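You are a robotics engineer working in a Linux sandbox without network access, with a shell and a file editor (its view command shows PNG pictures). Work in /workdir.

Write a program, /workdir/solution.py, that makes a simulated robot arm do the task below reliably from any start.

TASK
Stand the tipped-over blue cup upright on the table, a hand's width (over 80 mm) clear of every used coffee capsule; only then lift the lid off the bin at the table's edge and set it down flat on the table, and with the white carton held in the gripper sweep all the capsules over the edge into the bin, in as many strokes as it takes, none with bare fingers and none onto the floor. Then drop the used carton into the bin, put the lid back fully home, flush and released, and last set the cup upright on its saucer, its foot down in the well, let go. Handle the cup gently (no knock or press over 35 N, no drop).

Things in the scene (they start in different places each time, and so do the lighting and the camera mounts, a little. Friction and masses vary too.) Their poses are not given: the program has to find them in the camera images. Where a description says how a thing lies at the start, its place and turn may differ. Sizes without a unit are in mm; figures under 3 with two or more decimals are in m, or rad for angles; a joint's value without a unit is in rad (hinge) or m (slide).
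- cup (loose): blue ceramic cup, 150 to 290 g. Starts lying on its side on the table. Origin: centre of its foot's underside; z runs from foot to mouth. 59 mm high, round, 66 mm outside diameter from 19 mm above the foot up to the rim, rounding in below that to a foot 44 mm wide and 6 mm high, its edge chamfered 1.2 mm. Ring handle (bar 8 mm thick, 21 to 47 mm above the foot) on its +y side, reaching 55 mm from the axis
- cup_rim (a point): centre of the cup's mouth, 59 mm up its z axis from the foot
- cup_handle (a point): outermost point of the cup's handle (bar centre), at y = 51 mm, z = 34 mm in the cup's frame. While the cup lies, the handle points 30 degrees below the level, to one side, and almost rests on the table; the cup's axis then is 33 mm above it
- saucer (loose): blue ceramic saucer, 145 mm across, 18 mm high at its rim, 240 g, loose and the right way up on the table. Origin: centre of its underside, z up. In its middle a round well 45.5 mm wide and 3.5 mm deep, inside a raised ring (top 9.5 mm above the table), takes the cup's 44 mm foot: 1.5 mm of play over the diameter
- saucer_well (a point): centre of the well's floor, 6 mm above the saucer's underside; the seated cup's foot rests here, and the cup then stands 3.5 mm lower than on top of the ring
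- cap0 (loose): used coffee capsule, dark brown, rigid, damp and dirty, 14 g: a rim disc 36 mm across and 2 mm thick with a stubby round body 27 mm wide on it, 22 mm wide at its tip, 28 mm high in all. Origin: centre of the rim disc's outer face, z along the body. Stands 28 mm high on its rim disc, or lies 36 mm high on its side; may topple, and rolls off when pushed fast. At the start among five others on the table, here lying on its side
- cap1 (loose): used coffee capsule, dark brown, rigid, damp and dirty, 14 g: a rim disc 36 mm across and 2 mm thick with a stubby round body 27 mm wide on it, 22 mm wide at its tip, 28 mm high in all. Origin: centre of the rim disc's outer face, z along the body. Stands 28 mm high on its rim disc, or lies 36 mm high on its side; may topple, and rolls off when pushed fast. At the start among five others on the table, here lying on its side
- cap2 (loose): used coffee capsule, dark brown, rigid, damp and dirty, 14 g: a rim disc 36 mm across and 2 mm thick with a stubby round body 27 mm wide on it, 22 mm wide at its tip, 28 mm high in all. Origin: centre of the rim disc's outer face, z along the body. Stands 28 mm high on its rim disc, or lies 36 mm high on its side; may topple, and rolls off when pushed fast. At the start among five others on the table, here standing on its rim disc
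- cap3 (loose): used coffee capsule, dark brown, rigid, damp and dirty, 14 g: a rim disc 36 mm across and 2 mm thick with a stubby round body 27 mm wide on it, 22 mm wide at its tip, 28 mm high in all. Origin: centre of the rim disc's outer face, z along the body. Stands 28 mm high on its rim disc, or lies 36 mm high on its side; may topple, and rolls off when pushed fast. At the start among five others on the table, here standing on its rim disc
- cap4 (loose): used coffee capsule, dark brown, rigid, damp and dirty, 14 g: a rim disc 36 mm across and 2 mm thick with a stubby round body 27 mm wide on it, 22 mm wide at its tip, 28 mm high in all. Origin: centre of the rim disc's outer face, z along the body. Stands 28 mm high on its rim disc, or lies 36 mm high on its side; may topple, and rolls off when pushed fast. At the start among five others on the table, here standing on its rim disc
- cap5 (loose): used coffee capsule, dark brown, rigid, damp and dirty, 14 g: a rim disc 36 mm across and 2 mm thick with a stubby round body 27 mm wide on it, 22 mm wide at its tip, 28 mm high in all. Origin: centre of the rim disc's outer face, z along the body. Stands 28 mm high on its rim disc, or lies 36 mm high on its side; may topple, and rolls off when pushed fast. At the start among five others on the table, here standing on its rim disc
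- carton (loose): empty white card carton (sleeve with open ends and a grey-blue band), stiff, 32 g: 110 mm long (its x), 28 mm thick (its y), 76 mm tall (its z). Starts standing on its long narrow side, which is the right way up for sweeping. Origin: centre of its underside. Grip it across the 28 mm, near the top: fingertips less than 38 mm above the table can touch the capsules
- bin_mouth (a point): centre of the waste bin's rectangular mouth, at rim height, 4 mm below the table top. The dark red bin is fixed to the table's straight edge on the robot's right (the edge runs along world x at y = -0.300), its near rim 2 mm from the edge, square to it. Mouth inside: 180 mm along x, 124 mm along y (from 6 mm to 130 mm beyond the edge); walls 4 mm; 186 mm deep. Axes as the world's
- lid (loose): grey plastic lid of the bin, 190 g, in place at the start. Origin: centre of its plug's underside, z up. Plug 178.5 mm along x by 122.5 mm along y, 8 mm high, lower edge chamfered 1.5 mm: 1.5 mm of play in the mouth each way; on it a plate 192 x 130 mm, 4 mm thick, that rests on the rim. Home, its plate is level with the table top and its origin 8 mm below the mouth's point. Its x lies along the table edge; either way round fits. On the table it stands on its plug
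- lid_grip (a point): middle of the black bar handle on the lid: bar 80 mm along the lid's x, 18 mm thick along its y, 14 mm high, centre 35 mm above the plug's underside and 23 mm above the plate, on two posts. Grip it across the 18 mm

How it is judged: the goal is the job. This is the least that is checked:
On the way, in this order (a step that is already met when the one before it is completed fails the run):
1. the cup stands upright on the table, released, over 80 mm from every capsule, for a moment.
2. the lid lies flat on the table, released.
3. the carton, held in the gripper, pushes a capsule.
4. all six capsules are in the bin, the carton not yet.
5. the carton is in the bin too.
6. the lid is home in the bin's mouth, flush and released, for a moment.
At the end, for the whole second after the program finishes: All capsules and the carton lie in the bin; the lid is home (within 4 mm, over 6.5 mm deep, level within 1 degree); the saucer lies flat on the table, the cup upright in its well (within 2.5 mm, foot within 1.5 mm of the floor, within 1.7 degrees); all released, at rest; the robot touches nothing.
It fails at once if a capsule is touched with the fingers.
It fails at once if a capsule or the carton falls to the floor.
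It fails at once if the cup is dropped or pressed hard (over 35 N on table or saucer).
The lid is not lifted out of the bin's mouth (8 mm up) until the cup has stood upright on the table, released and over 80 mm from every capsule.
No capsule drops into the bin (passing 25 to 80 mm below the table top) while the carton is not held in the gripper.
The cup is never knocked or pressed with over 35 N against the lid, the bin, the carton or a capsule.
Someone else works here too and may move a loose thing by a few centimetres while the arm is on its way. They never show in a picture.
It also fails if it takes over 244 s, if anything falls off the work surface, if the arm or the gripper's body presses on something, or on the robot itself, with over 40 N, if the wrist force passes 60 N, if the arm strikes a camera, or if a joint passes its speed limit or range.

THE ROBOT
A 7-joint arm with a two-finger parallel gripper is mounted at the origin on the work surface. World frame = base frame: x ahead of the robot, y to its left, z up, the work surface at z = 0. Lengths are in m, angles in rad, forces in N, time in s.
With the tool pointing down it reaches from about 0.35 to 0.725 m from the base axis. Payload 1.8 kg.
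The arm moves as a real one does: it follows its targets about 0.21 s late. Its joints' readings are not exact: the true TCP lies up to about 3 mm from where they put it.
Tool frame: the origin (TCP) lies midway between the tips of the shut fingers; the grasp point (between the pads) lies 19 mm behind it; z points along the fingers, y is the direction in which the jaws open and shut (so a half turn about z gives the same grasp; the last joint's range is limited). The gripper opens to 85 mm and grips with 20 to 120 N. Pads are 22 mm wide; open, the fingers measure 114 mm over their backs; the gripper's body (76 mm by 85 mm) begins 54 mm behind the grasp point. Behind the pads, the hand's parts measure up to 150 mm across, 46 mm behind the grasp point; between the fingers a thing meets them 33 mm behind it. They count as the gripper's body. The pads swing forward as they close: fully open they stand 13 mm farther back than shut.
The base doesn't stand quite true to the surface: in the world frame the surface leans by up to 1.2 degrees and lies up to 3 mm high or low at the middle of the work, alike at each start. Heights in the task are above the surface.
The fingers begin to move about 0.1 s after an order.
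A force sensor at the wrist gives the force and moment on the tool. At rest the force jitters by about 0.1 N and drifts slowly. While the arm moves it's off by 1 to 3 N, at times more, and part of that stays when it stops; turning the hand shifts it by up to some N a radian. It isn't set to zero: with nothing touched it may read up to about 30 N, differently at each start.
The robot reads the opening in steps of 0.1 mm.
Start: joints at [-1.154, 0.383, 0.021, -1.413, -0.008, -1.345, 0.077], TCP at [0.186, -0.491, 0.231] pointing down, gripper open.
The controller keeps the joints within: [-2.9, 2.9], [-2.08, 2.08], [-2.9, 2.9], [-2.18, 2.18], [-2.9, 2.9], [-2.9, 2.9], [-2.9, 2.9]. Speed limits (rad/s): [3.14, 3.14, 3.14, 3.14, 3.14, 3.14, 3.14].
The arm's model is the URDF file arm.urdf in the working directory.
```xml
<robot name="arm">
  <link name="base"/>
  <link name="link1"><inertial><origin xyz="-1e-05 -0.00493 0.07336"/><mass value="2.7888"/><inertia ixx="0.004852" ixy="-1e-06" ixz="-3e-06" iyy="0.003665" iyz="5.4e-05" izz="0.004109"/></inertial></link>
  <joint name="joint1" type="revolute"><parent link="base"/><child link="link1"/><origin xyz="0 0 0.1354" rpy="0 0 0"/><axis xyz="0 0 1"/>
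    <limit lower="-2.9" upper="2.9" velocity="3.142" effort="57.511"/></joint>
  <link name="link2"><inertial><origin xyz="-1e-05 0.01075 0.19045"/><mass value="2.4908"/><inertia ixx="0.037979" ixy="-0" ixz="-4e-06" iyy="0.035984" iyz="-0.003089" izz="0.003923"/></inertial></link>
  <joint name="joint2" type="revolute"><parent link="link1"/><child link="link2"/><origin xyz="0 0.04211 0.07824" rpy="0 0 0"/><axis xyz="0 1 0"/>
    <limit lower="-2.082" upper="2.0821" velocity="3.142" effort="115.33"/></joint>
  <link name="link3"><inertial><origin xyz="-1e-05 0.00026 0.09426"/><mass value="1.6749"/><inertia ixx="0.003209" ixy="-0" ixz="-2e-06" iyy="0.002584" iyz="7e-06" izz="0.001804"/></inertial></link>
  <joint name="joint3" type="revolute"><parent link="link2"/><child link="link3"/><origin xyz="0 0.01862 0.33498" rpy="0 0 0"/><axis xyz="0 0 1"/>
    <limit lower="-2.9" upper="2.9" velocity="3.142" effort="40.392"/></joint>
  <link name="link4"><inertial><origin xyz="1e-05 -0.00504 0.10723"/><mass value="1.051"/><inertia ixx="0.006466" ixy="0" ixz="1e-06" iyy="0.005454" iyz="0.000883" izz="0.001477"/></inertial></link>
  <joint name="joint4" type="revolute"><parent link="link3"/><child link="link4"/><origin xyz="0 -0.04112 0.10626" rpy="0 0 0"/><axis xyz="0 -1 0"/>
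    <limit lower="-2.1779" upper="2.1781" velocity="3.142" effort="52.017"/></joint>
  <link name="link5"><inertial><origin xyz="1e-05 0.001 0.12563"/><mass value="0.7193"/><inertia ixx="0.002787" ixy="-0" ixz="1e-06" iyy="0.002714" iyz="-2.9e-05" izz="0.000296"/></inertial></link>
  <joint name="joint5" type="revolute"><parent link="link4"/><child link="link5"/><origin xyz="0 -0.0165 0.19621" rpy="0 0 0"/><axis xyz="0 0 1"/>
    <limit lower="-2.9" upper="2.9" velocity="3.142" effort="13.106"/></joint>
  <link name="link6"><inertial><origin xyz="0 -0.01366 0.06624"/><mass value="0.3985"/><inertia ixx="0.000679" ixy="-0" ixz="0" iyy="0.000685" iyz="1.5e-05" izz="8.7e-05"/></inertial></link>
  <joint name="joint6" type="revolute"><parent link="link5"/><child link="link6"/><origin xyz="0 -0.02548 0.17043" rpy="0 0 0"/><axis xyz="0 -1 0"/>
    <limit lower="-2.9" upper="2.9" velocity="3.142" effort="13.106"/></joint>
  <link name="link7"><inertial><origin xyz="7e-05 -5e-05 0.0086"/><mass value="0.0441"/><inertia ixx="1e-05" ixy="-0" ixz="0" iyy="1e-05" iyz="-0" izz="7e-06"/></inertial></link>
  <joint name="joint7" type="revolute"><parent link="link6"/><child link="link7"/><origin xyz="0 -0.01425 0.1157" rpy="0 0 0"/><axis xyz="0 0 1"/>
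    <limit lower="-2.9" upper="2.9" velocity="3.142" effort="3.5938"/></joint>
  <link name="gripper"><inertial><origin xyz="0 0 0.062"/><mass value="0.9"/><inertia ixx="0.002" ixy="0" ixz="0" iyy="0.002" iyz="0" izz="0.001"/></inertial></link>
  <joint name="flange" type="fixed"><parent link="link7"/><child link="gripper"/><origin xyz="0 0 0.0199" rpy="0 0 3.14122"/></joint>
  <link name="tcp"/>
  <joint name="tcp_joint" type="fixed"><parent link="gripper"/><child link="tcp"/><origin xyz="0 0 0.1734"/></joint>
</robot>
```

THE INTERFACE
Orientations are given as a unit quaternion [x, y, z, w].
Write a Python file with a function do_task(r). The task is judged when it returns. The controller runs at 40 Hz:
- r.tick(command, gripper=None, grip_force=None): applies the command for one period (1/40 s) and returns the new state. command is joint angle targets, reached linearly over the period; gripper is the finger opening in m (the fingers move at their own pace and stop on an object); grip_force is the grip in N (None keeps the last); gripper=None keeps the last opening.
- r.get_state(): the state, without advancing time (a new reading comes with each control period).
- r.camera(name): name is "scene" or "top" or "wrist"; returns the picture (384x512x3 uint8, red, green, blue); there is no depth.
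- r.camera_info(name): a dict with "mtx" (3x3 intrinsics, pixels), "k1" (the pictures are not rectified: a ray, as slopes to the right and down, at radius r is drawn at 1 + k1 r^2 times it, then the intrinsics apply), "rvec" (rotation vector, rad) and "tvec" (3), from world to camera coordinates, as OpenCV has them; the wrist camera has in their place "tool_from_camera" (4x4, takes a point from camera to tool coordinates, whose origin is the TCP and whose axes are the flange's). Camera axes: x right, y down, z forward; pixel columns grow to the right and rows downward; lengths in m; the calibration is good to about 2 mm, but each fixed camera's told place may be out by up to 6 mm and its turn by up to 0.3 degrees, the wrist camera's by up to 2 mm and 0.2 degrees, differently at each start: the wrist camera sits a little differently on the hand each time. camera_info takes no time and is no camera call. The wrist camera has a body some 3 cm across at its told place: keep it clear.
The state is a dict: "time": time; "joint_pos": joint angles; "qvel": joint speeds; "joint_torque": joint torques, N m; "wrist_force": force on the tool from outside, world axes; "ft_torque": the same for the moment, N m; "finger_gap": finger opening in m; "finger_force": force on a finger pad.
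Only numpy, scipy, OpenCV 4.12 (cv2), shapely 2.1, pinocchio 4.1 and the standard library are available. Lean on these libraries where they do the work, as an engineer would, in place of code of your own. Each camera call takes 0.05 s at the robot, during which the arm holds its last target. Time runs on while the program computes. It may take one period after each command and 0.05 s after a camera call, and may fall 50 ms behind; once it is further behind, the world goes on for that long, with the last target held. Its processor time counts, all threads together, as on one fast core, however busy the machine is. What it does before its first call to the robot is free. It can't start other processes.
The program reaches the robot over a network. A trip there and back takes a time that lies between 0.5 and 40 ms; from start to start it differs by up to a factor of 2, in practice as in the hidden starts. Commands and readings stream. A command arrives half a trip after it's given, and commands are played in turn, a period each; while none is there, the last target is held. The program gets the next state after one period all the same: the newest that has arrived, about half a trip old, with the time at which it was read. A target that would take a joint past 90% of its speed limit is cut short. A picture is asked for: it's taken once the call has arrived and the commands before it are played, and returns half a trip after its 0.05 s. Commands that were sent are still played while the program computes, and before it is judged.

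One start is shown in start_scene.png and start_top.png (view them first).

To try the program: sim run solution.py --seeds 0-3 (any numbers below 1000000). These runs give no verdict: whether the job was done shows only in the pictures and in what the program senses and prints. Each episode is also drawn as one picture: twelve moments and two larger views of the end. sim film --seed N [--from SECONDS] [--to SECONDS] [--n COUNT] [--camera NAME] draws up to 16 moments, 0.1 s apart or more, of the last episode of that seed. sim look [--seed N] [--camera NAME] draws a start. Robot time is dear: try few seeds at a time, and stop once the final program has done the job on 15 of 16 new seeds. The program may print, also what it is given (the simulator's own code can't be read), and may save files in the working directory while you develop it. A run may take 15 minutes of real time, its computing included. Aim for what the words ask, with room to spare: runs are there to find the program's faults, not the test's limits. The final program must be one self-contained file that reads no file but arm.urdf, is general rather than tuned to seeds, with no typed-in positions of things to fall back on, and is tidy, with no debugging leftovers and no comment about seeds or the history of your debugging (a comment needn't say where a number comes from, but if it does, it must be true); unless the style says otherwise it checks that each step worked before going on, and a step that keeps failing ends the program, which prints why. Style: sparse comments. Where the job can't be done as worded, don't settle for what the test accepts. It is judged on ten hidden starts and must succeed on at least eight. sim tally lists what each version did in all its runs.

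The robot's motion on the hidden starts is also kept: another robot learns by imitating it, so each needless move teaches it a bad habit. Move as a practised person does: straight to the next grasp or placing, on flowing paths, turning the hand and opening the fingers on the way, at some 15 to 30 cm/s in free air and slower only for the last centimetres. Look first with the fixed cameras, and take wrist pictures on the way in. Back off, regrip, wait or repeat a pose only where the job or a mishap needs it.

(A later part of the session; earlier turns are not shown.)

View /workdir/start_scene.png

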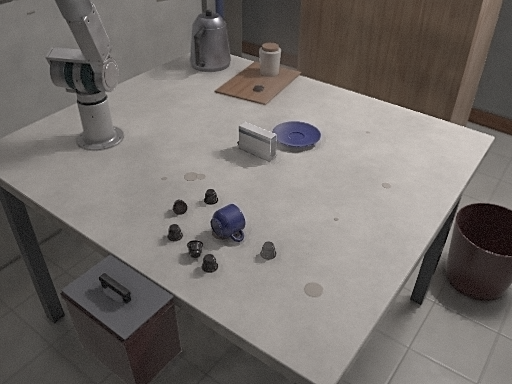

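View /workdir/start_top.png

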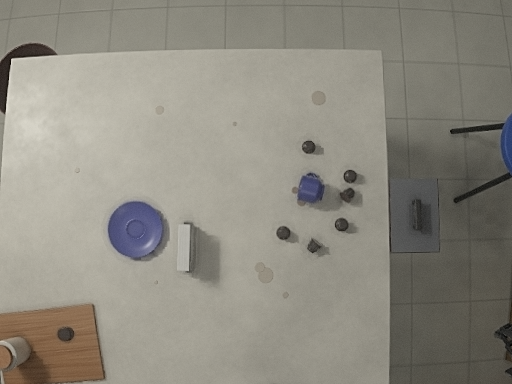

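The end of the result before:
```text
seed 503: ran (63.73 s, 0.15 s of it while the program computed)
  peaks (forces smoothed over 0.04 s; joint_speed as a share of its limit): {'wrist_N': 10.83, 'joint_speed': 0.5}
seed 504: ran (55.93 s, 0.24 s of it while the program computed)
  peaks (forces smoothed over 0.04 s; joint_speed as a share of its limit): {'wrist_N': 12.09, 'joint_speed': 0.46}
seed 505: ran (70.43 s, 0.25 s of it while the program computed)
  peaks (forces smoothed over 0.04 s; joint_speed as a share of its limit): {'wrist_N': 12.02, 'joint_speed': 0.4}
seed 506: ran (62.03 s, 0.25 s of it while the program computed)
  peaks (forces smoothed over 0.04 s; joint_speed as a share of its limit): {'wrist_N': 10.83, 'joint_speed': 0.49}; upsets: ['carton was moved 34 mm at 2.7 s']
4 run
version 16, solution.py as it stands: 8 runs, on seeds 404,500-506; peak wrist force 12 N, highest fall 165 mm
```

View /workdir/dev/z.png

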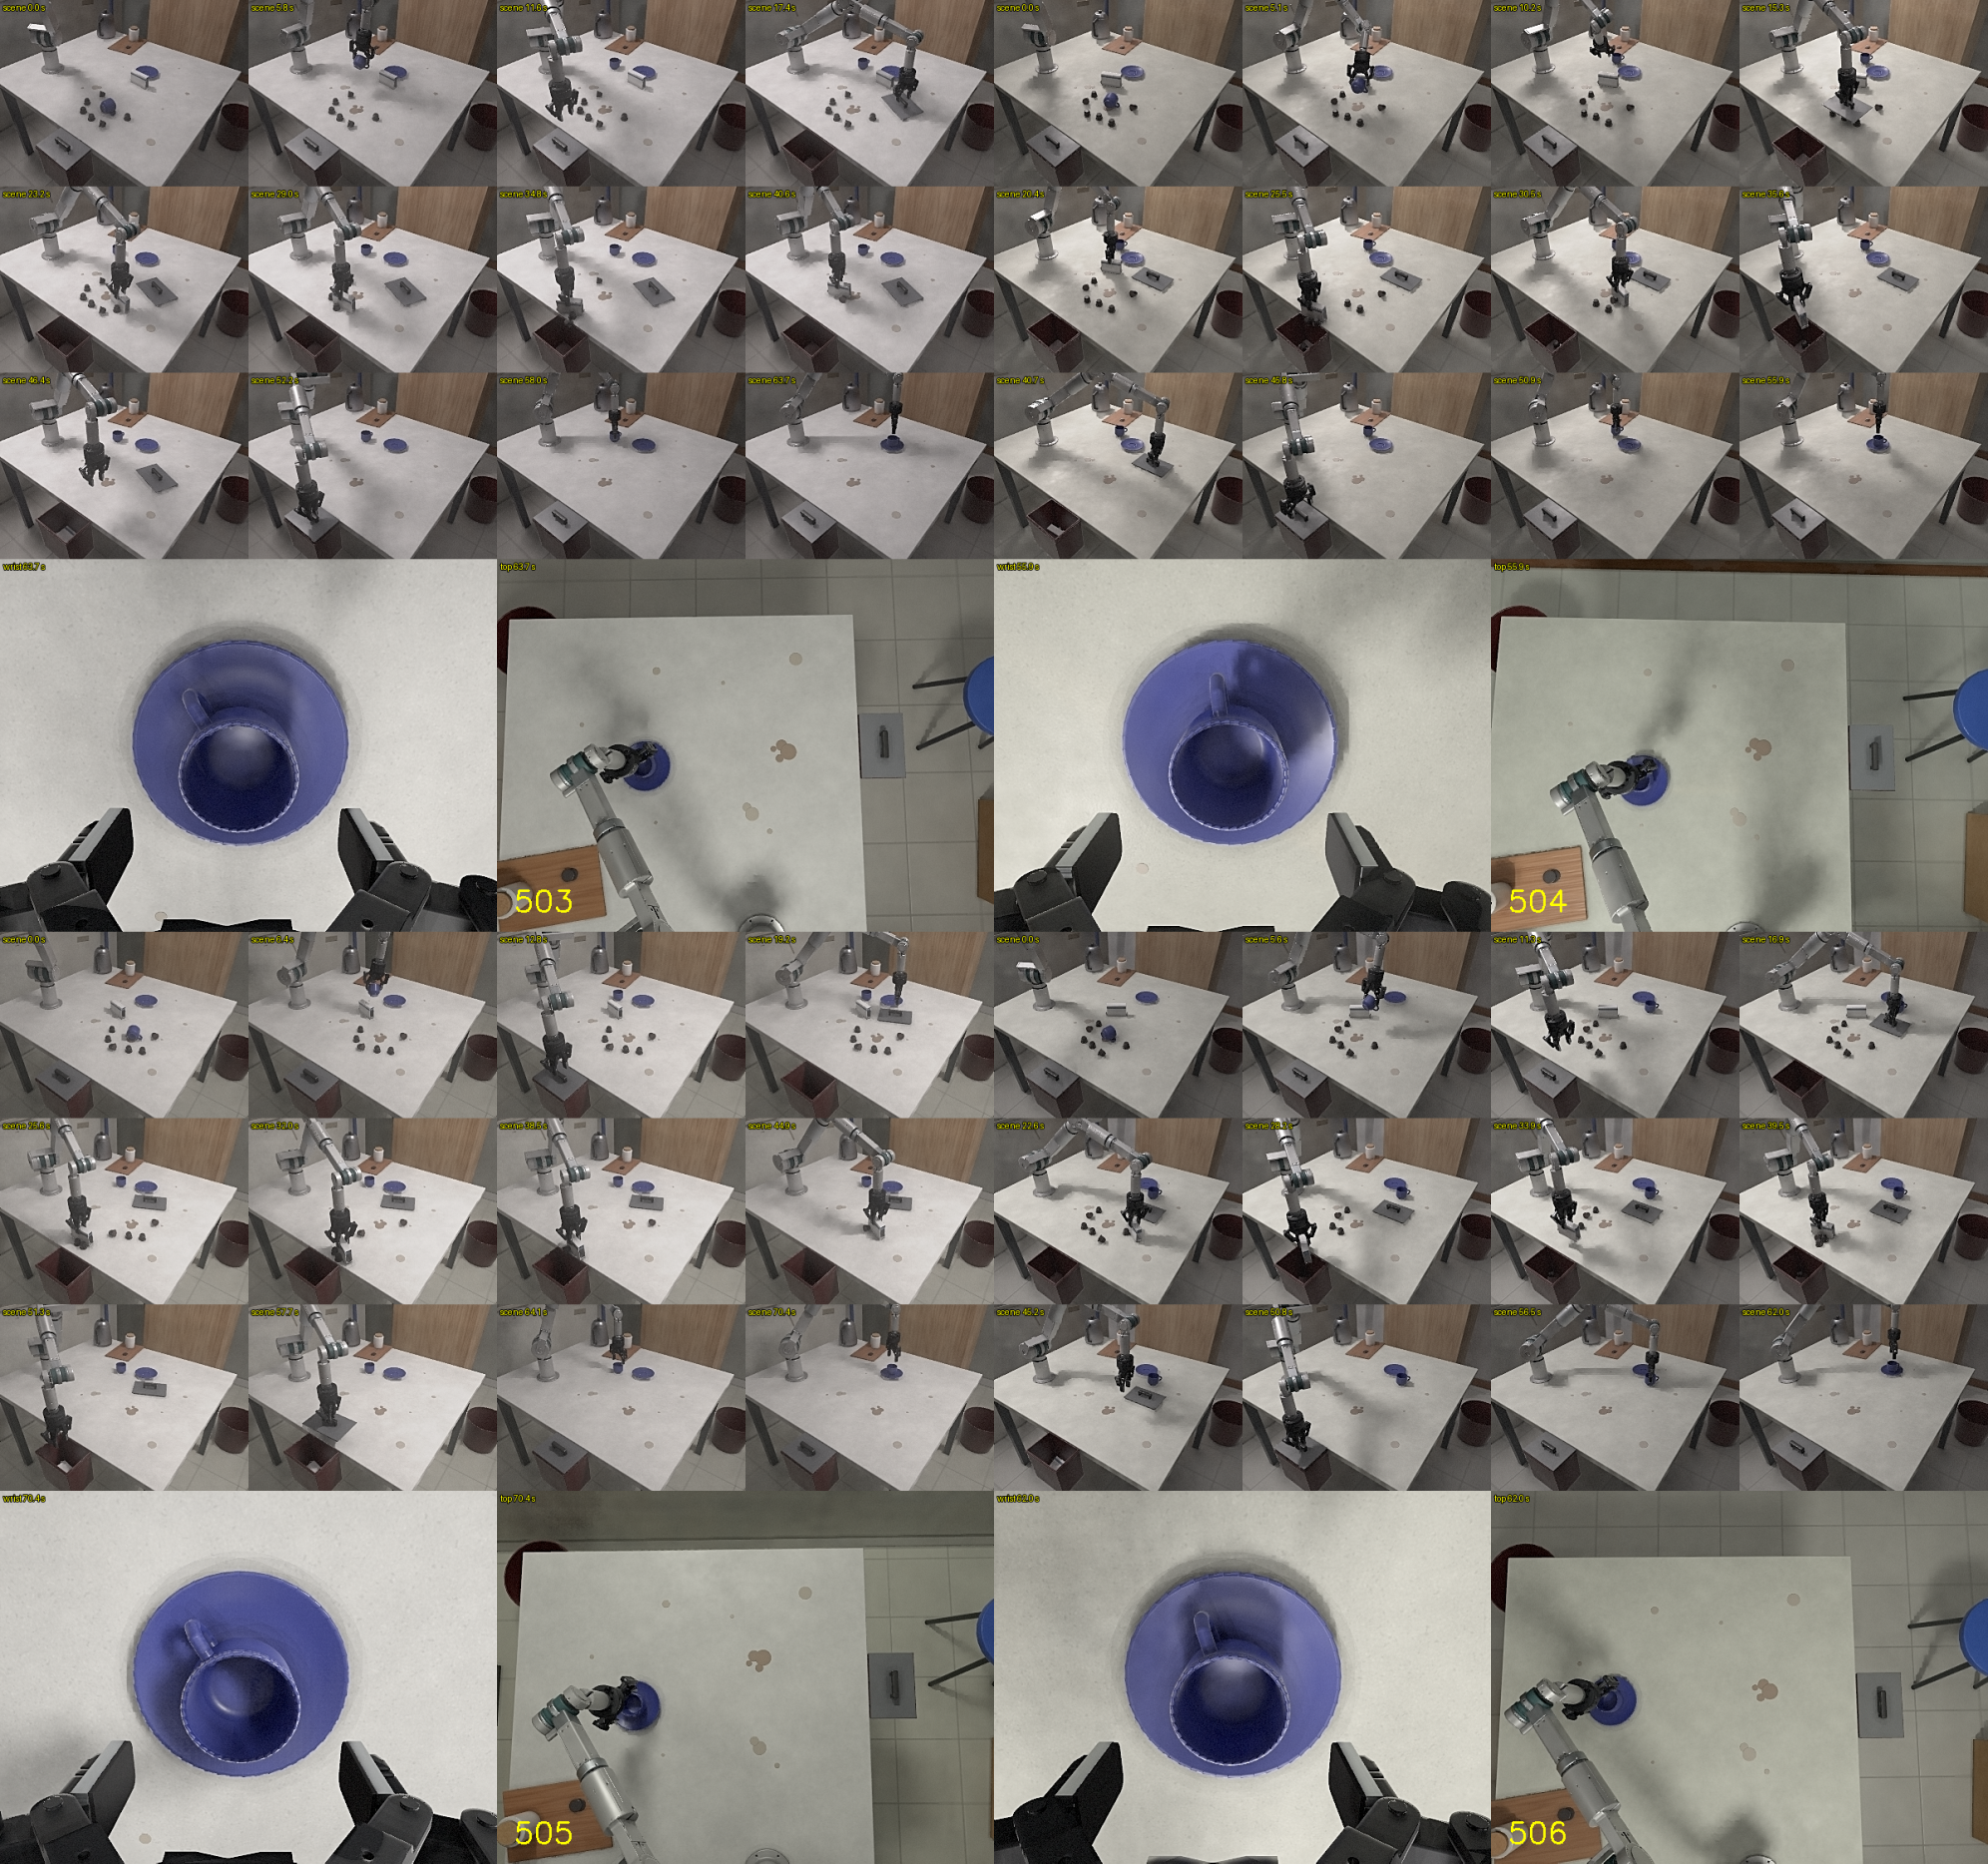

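```bash
cd /workdir; sim run solution.py --seeds 507-510 | grep -v drawn; sim tally | tail -1; python3 dev/ends.py 507 508 509 510
```

View /workdir/dev/z.png

```text
seed 507: ran (54.51 s, 0.19 s of it while the program computed)
  peaks (forces smoothed over 0.04 s; joint_speed as a share of its limit): {'wrist_N': 11.54, 'joint_speed': 0.45}
seed 508: ran (59.53 s, 0.19 s of it while the program computed)
  peaks (forces smoothed over 0.04 s; joint_speed as a share of its limit): {'wrist_N': 10.79, 'joint_speed': 0.48}; upsets: ['carton was moved 34 mm at 3.2 s']
seed 509: ran (59.5 s, 0.2 s of it while the program computed)
  peaks (forces smoothed over 0.04 s; joint_speed as a share of its limit): {'wrist_N': 10.75, 'joint_speed': 0.44}
seed 510: ran (66.07 s, 0.27 s of it while the program computed)
  peaks (forces smoothed over 0.04 s; joint_speed as a share of its limit): {'wrist_N': 13.14, 'joint_speed': 0.47}
4 run
version 16, solution.py as it stands: 12 runs, on seeds 404,500-510; peak wrist force 13 N, highest fall 176 mm
```

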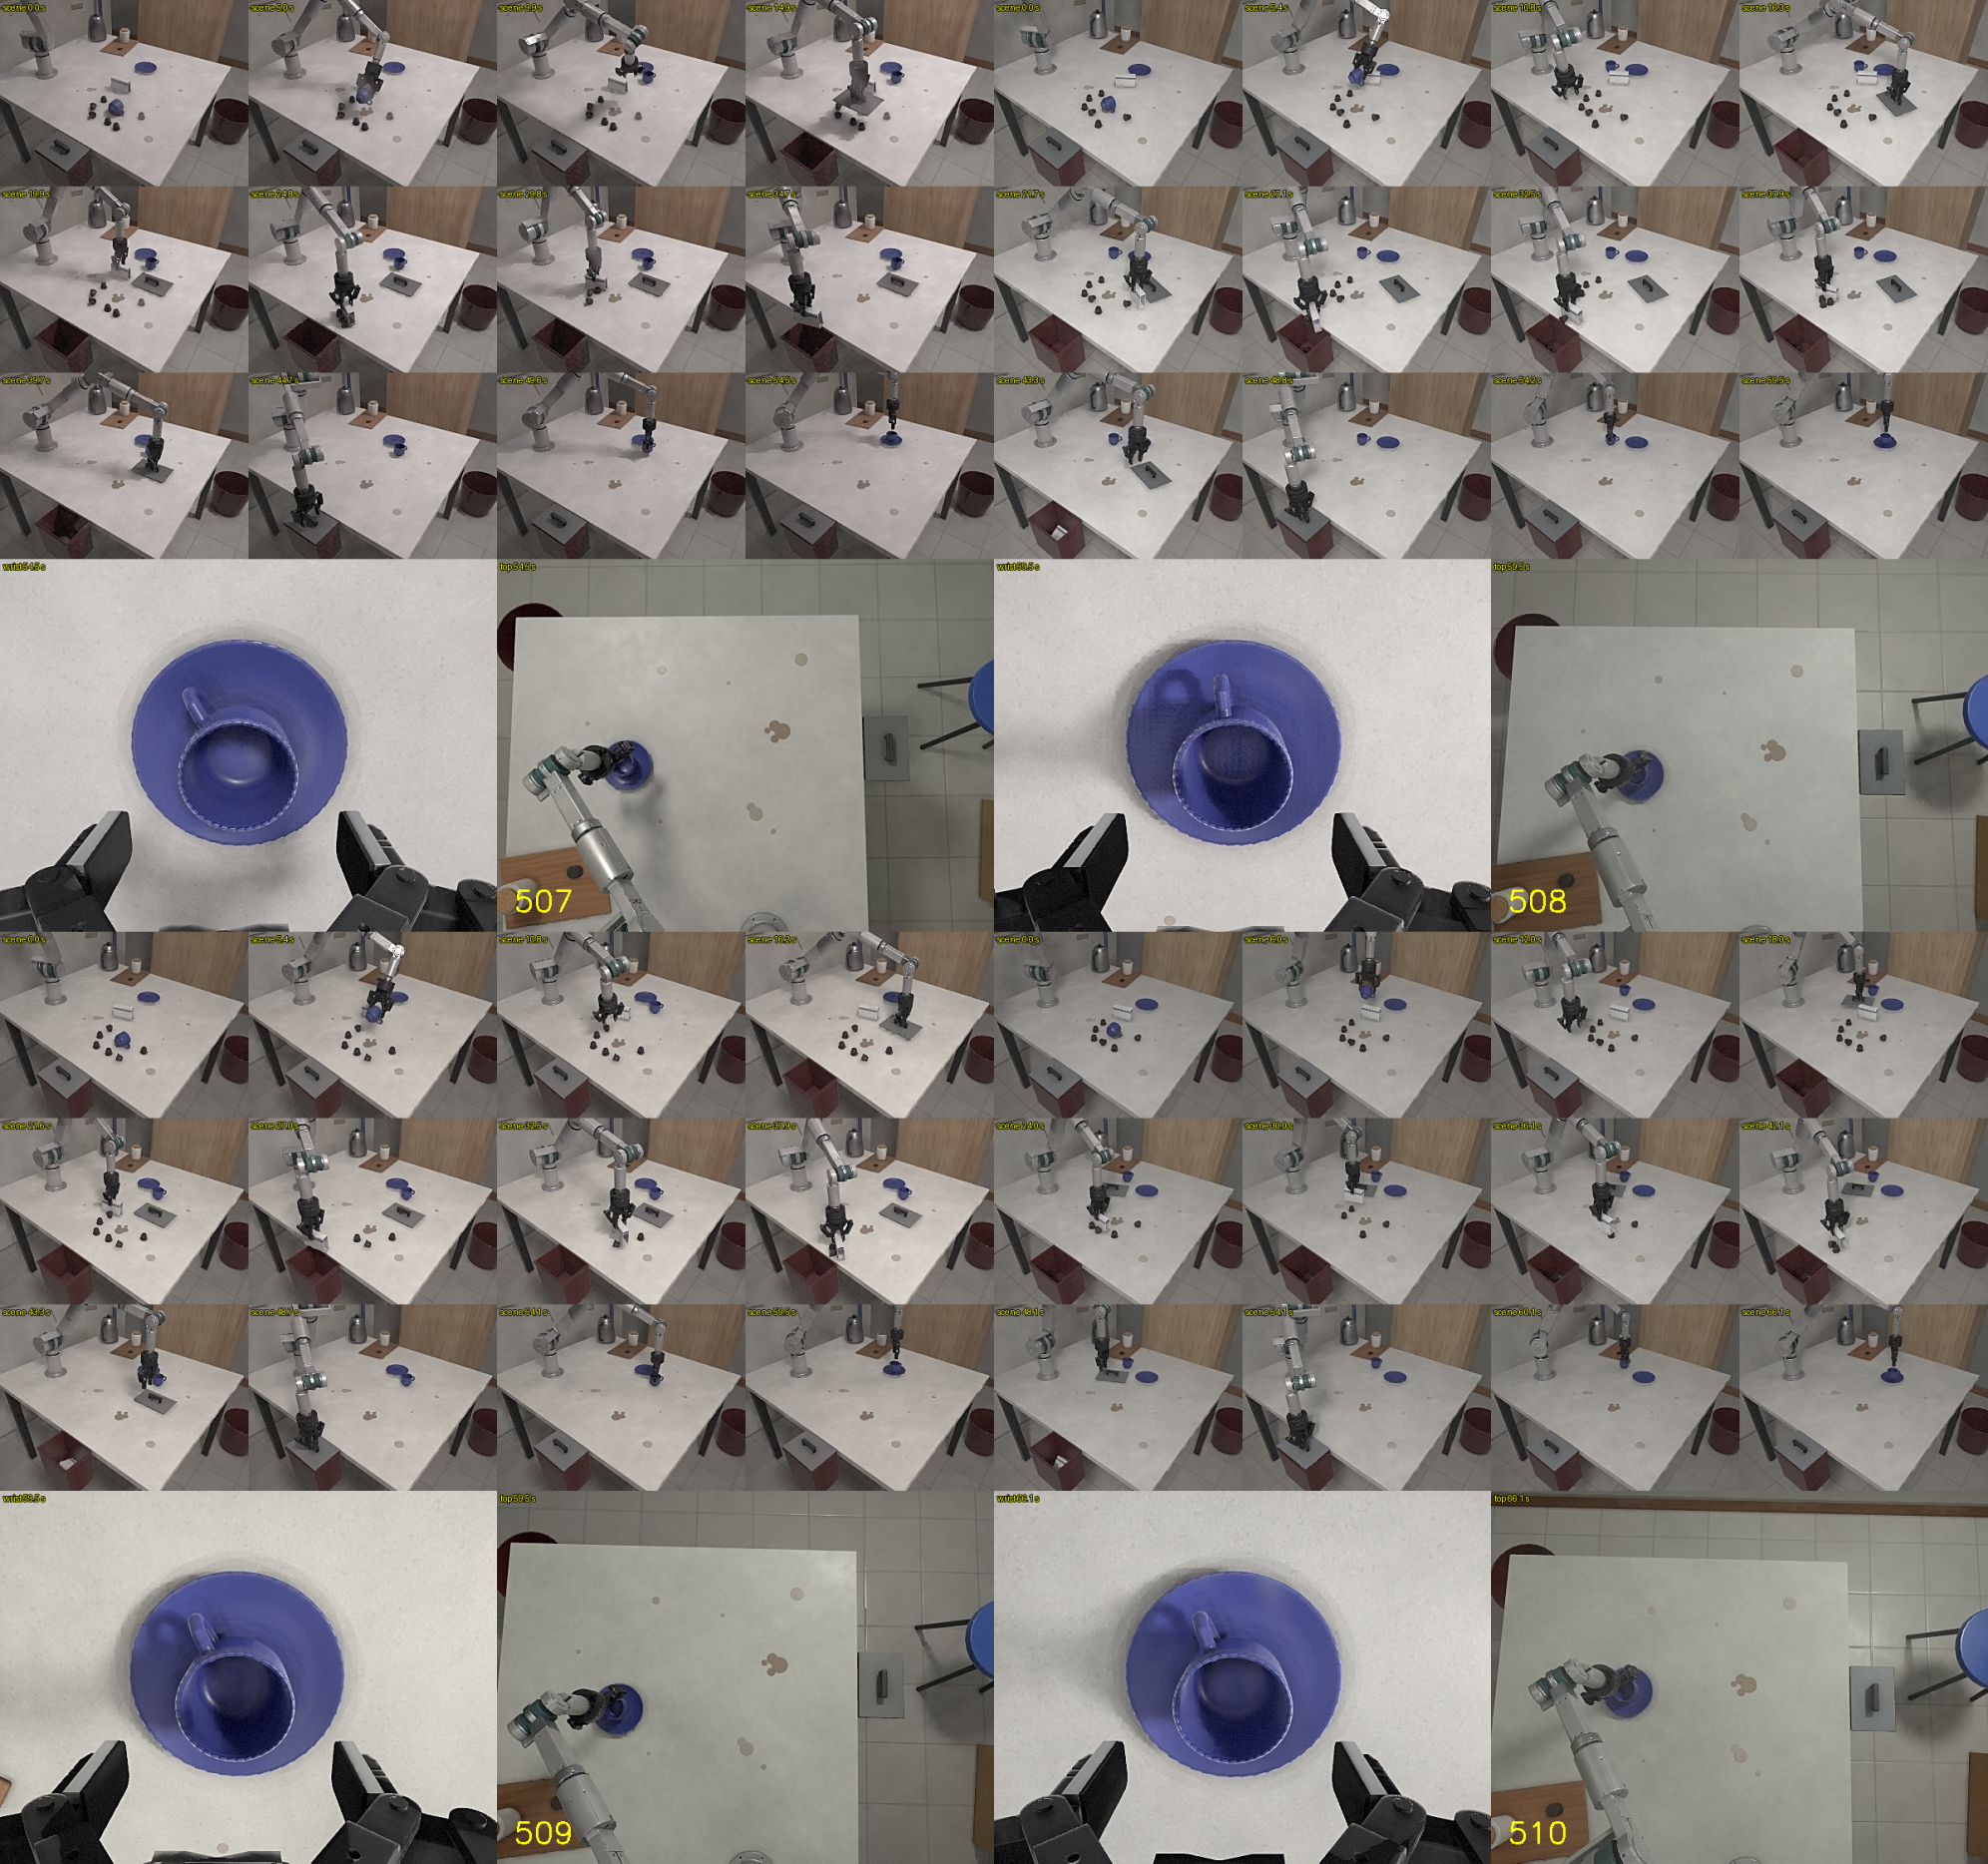

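```bash
cd /workdir; sim run solution.py --seeds 511-514 | grep -v drawn; sim tally | tail -1; python3 dev/ends.py 511 512 513 514
```

View /workdir/dev/z.png

```text
seed 511: ran (65.54 s, 0.19 s of it while the program computed)
  peaks (forces smoothed over 0.04 s; joint_speed as a share of its limit): {'wrist_N': 12.46, 'joint_speed': 0.47}
seed 512: ran (64.22 s, 0.24 s of it while the program computed)
  peaks (forces smoothed over 0.04 s; joint_speed as a share of its limit): {'wrist_N': 11.12, 'joint_speed': 0.48}
seed 513: ran (55.27 s, 0.19 s of it while the program computed)
  peaks (forces smoothed over 0.04 s; joint_speed as a share of its limit): {'wrist_N': 11.76, 'joint_speed': 0.44}; upsets: ['carton was moved 31 mm at 5.9 s']
seed 514: ran (64.04 s, 0.19 s of it while the program computed)
  peaks (forces smoothed over 0.04 s; joint_speed as a share of its limit): {'wrist_N': 11.78, 'joint_speed': 0.52}
4 run
version 16, solution.py as it stands: 16 runs, on seeds 404,500-514; peak wrist force 13 N, highest fall 176 mm
```

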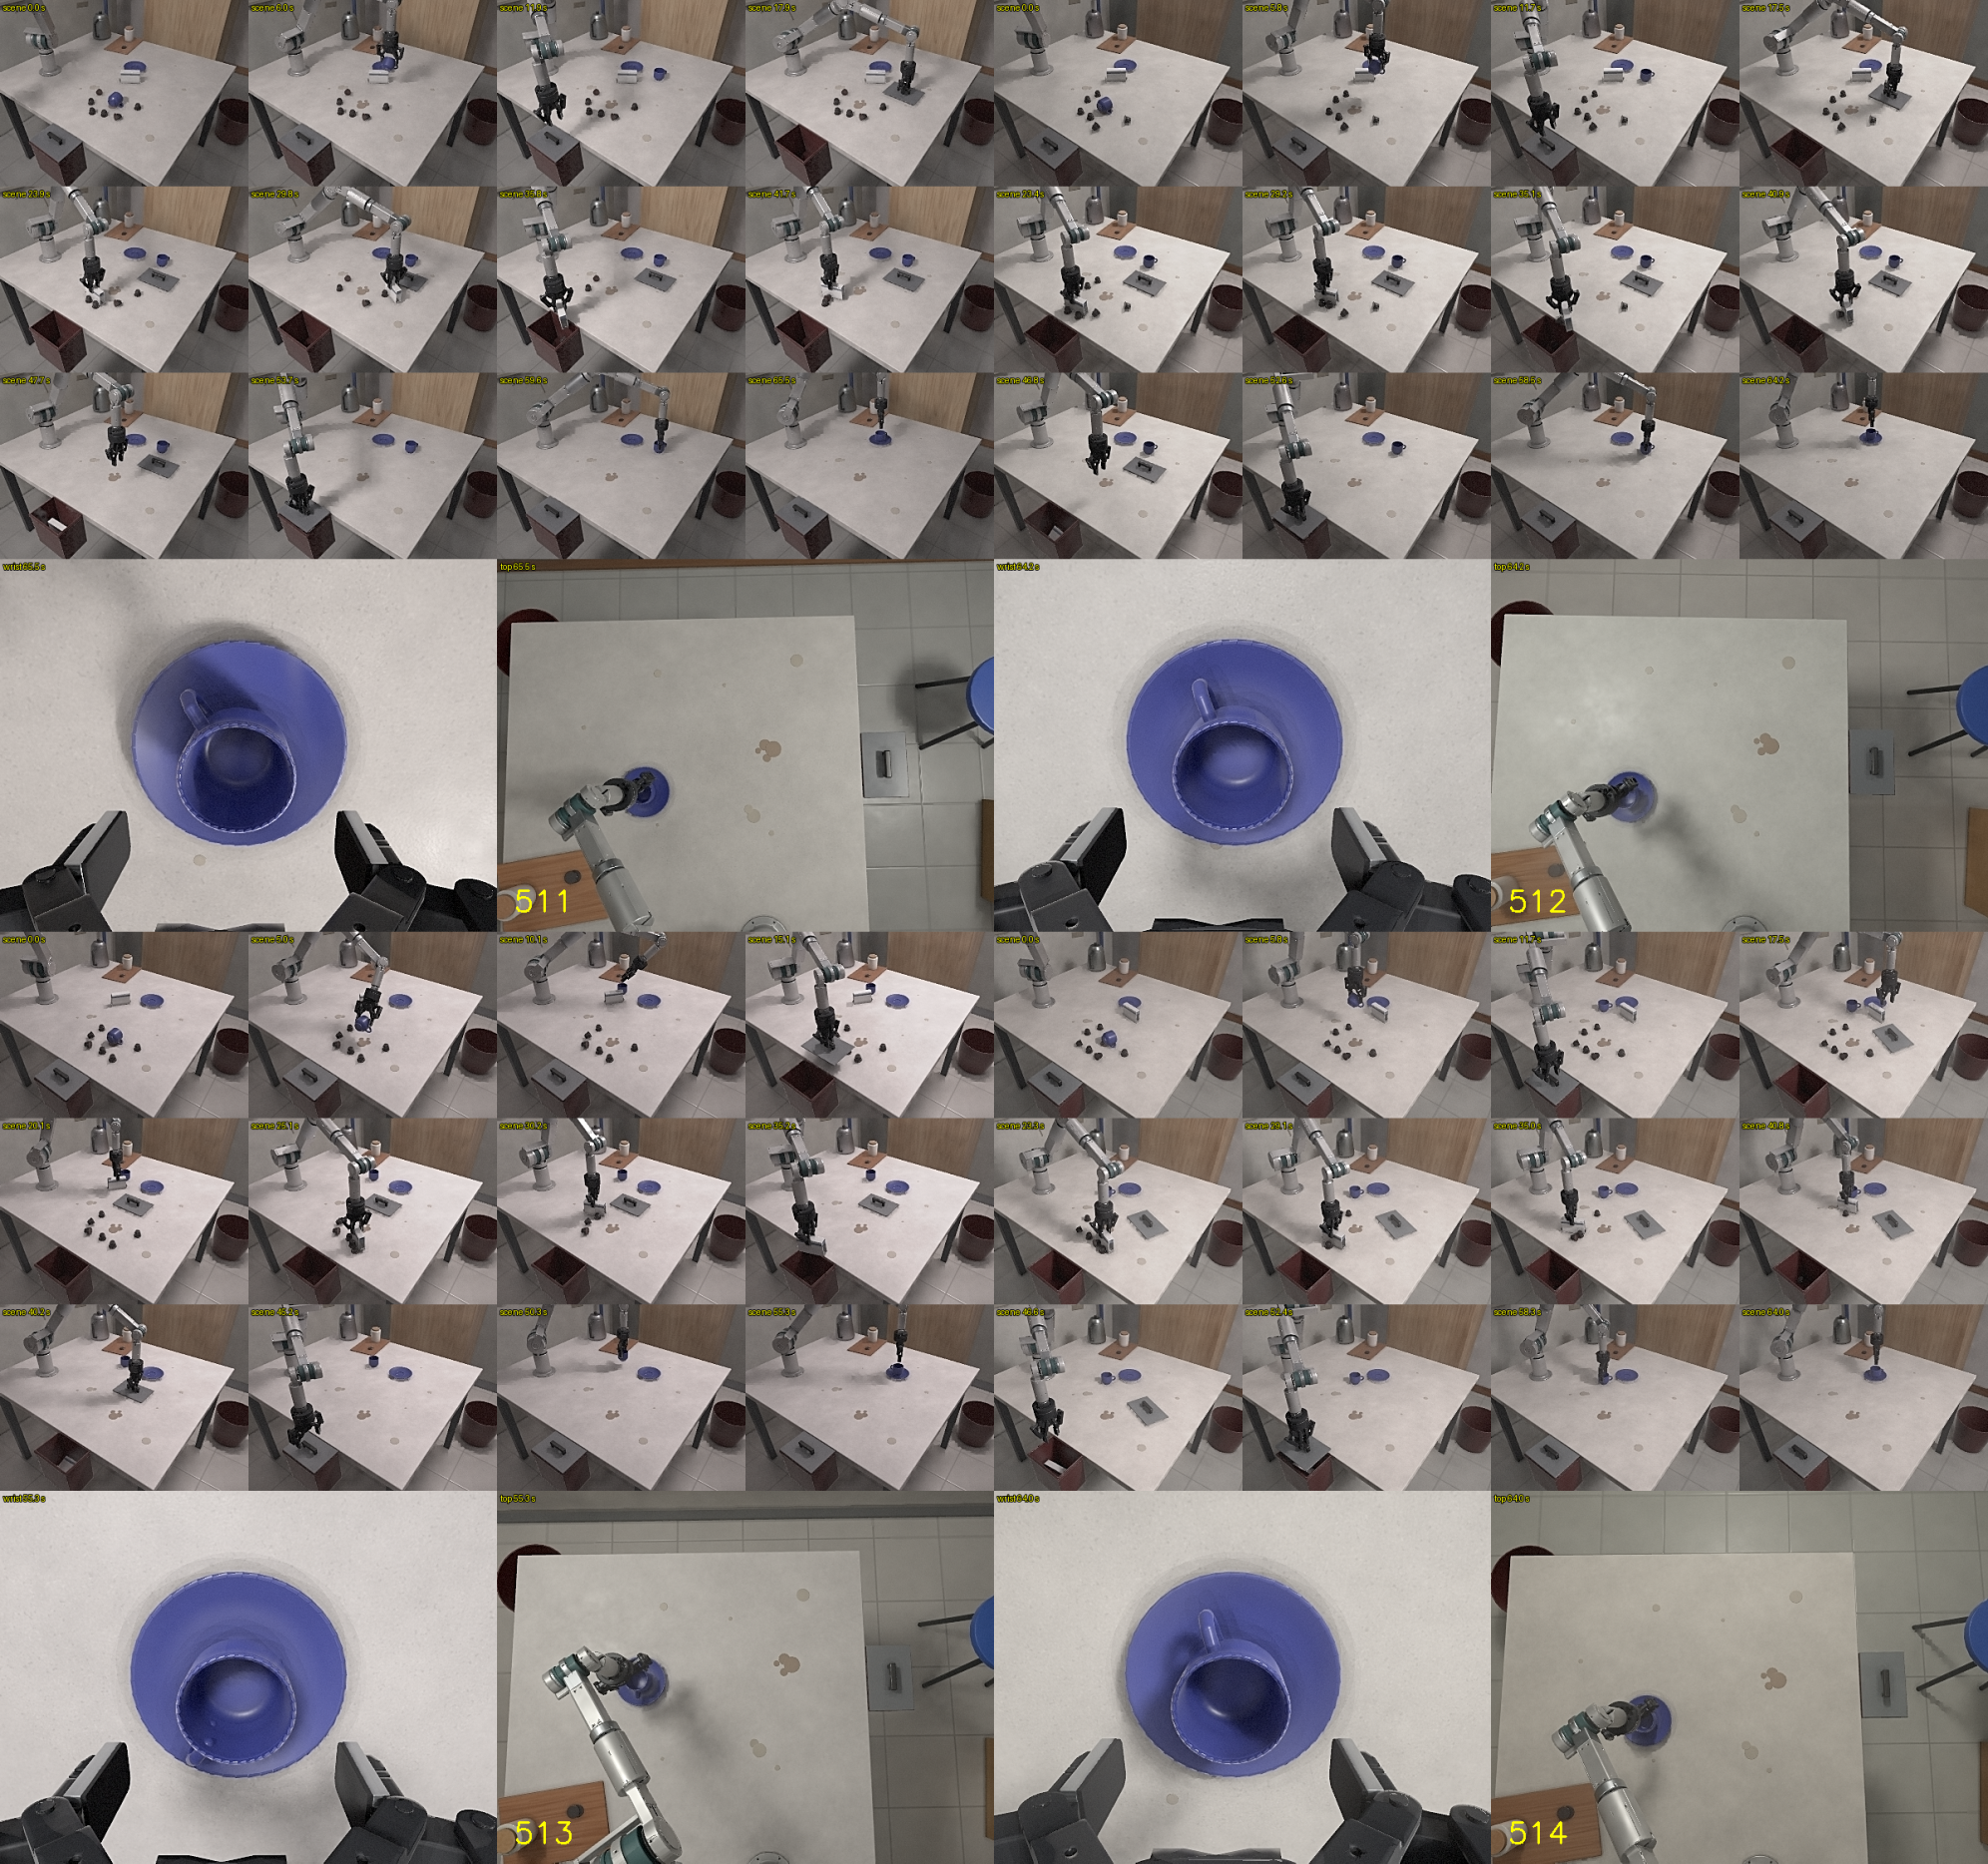

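```bash
cd /workdir; md5sum solution.py; wc -l solution.py; grep -n -i "seed\|debug\|todo\|print(\|open(\|^import\|^from" solution.py; grep -n "#" solution.py; sim tally
```

```text
0ef8250f7dacef4fab2c1a1196331ba7  solution.py
1261 solution.py
5:from collections import deque, namedtuple
6:from functools import cached_property
8:import cv2
9:import numpy as np
10:import pinocchio as pin
11:import shapely
749:def footprint(pose, points):
892:        swept = footprint(frame, box(lane + np.array([-0.063, 0.063]), (CARTON_W - face, -stop), (0,)))
975:            "cup": lambda: Obstacle(footprint(self.cup, np.vstack([CUP_BODY[::4], CUP_HANDLE])), 2 * CUP_R),
976:            "saucer": lambda: Obstacle(footprint(self.saucer, SAUCER_RIM[::5]), SAUCER_H),
977:            "carton": lambda: Obstacle(footprint(self.carton, CARTON_TOP), CARTON_H),
978:            "lid": lambda: Obstacle(footprint(self.lid, LID_PLATE), BAR_Z + BAR_H / 2),
1088:        lid_spot = Obstacle(footprint(choose_lid_spot(self.home, zone, fixed), LID_PLATE), PLATE_Z)
1261:        print(f"Stopped: {failure}.")
17:# Table top in the base frame, z = a x + b y + c, measured by touching it with the fingertips.
35:# ---------------------------------------------------------------- geometry
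128:# The glaze mirrors the table at the cup's flanks, so it looks 0.8 mm slimmer all round than it is.
145:# ---------------------------------------------------------------- vision
245:# A convex part, the channel in which its outline shows, and whether it is brighter (1), darker (-1) or preferably
246:# brighter (0) than what is around it.
475:# Faintness is low for a dark patch with a crisp edge, and high for a shadow or a stain.
495:    red = view.from_above(view.rgb[0], plane, half, step)  # coffee stains are faintest in red
529:# ---------------------------------------------------------------- arm
540:# A pose to pass, the speed on the way there, and how far before and after it the corner is rounded.
741:# ---------------------------------------------------------------- planning
743:# A carton stroke: heading off the -y direction, the middle of the pushing face at both ends, the capsules it moves.
794:# Spheres (x, y, z, radius) in the tool frame that wrap the open hand, the wrist and the camera.
899:# ---------------------------------------------------------------- the job
971:    # -------- what is where
999:        top.cover(apply(self.cup, CUP_BODY), 20)  # these two with their shadows
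1008:    # -------- moves
1080:    # -------- steps
1200:        view = arm.look("wrist")  # over the bin no shadow borders the plate
versions 1-4: 36 runs
version 5, dev/run.py: 4 runs, on seeds 2,5-6,22; peak wrist force 13 N, highest fall 172 mm
version 6, dev/run.py: 4 runs, on seeds 11,14,20,23; peak wrist force 14 N, highest fall 182 mm
version 7, solution.py: 4 runs, on seeds 100-103; peak wrist force 22 N, highest fall 164 mm
version 8, dev/run.py: 1 runs, on seeds 101; peak wrist force 22 N, highest fall 134 mm
version 9, dev/run.py: 2 runs, on seeds 14,101; peak wrist force 13 N, highest fall 136 mm
version 10, solution.py: 12 runs, on seeds 200-211; peak wrist force 13 N, highest fall 176 mm
version 11, solution.py: 12 runs, on seeds 210,300-310; peak wrist force 13 N, highest fall 183 mm
version 12, dev/run.py: 2 runs, on seeds 307,310; peak wrist force 11 N, highest fall 144 mm
version 13, dev/run.py: 2 runs, on seeds 307,310; peak wrist force 12 N, highest fall 168 mm
version 14, solution.py: 8 runs, on seeds 400-407; peak wrist force 13 N, highest fall 190 mm
version 15, dev/run.py: 1 runs, on seeds 404; peak wrist force 13 N, highest fall 131 mm
version 16, solution.py as it stands: 16 runs, on seeds 404,500-514; peak wrist force 13 N, highest fall 176 mm
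```

```bash
cd /workdir; python3 dev/ends.py 100 102
```

View /workdir/dev/z.png

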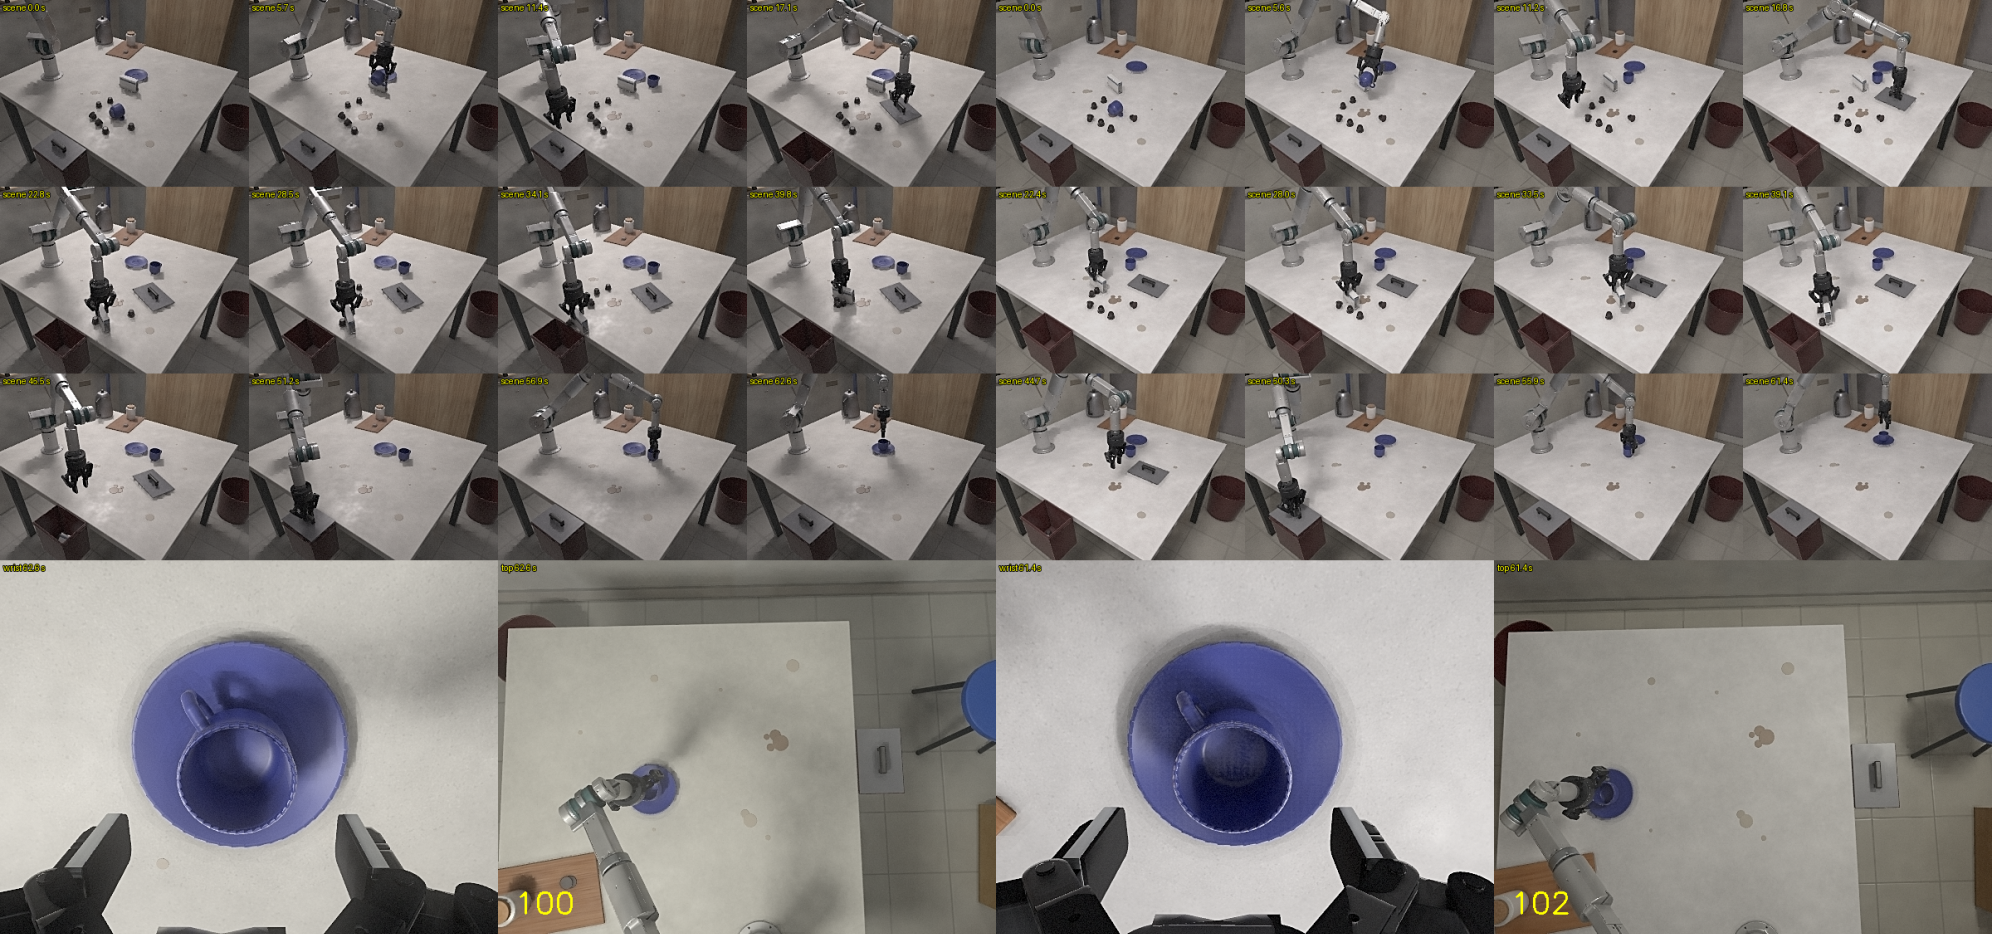

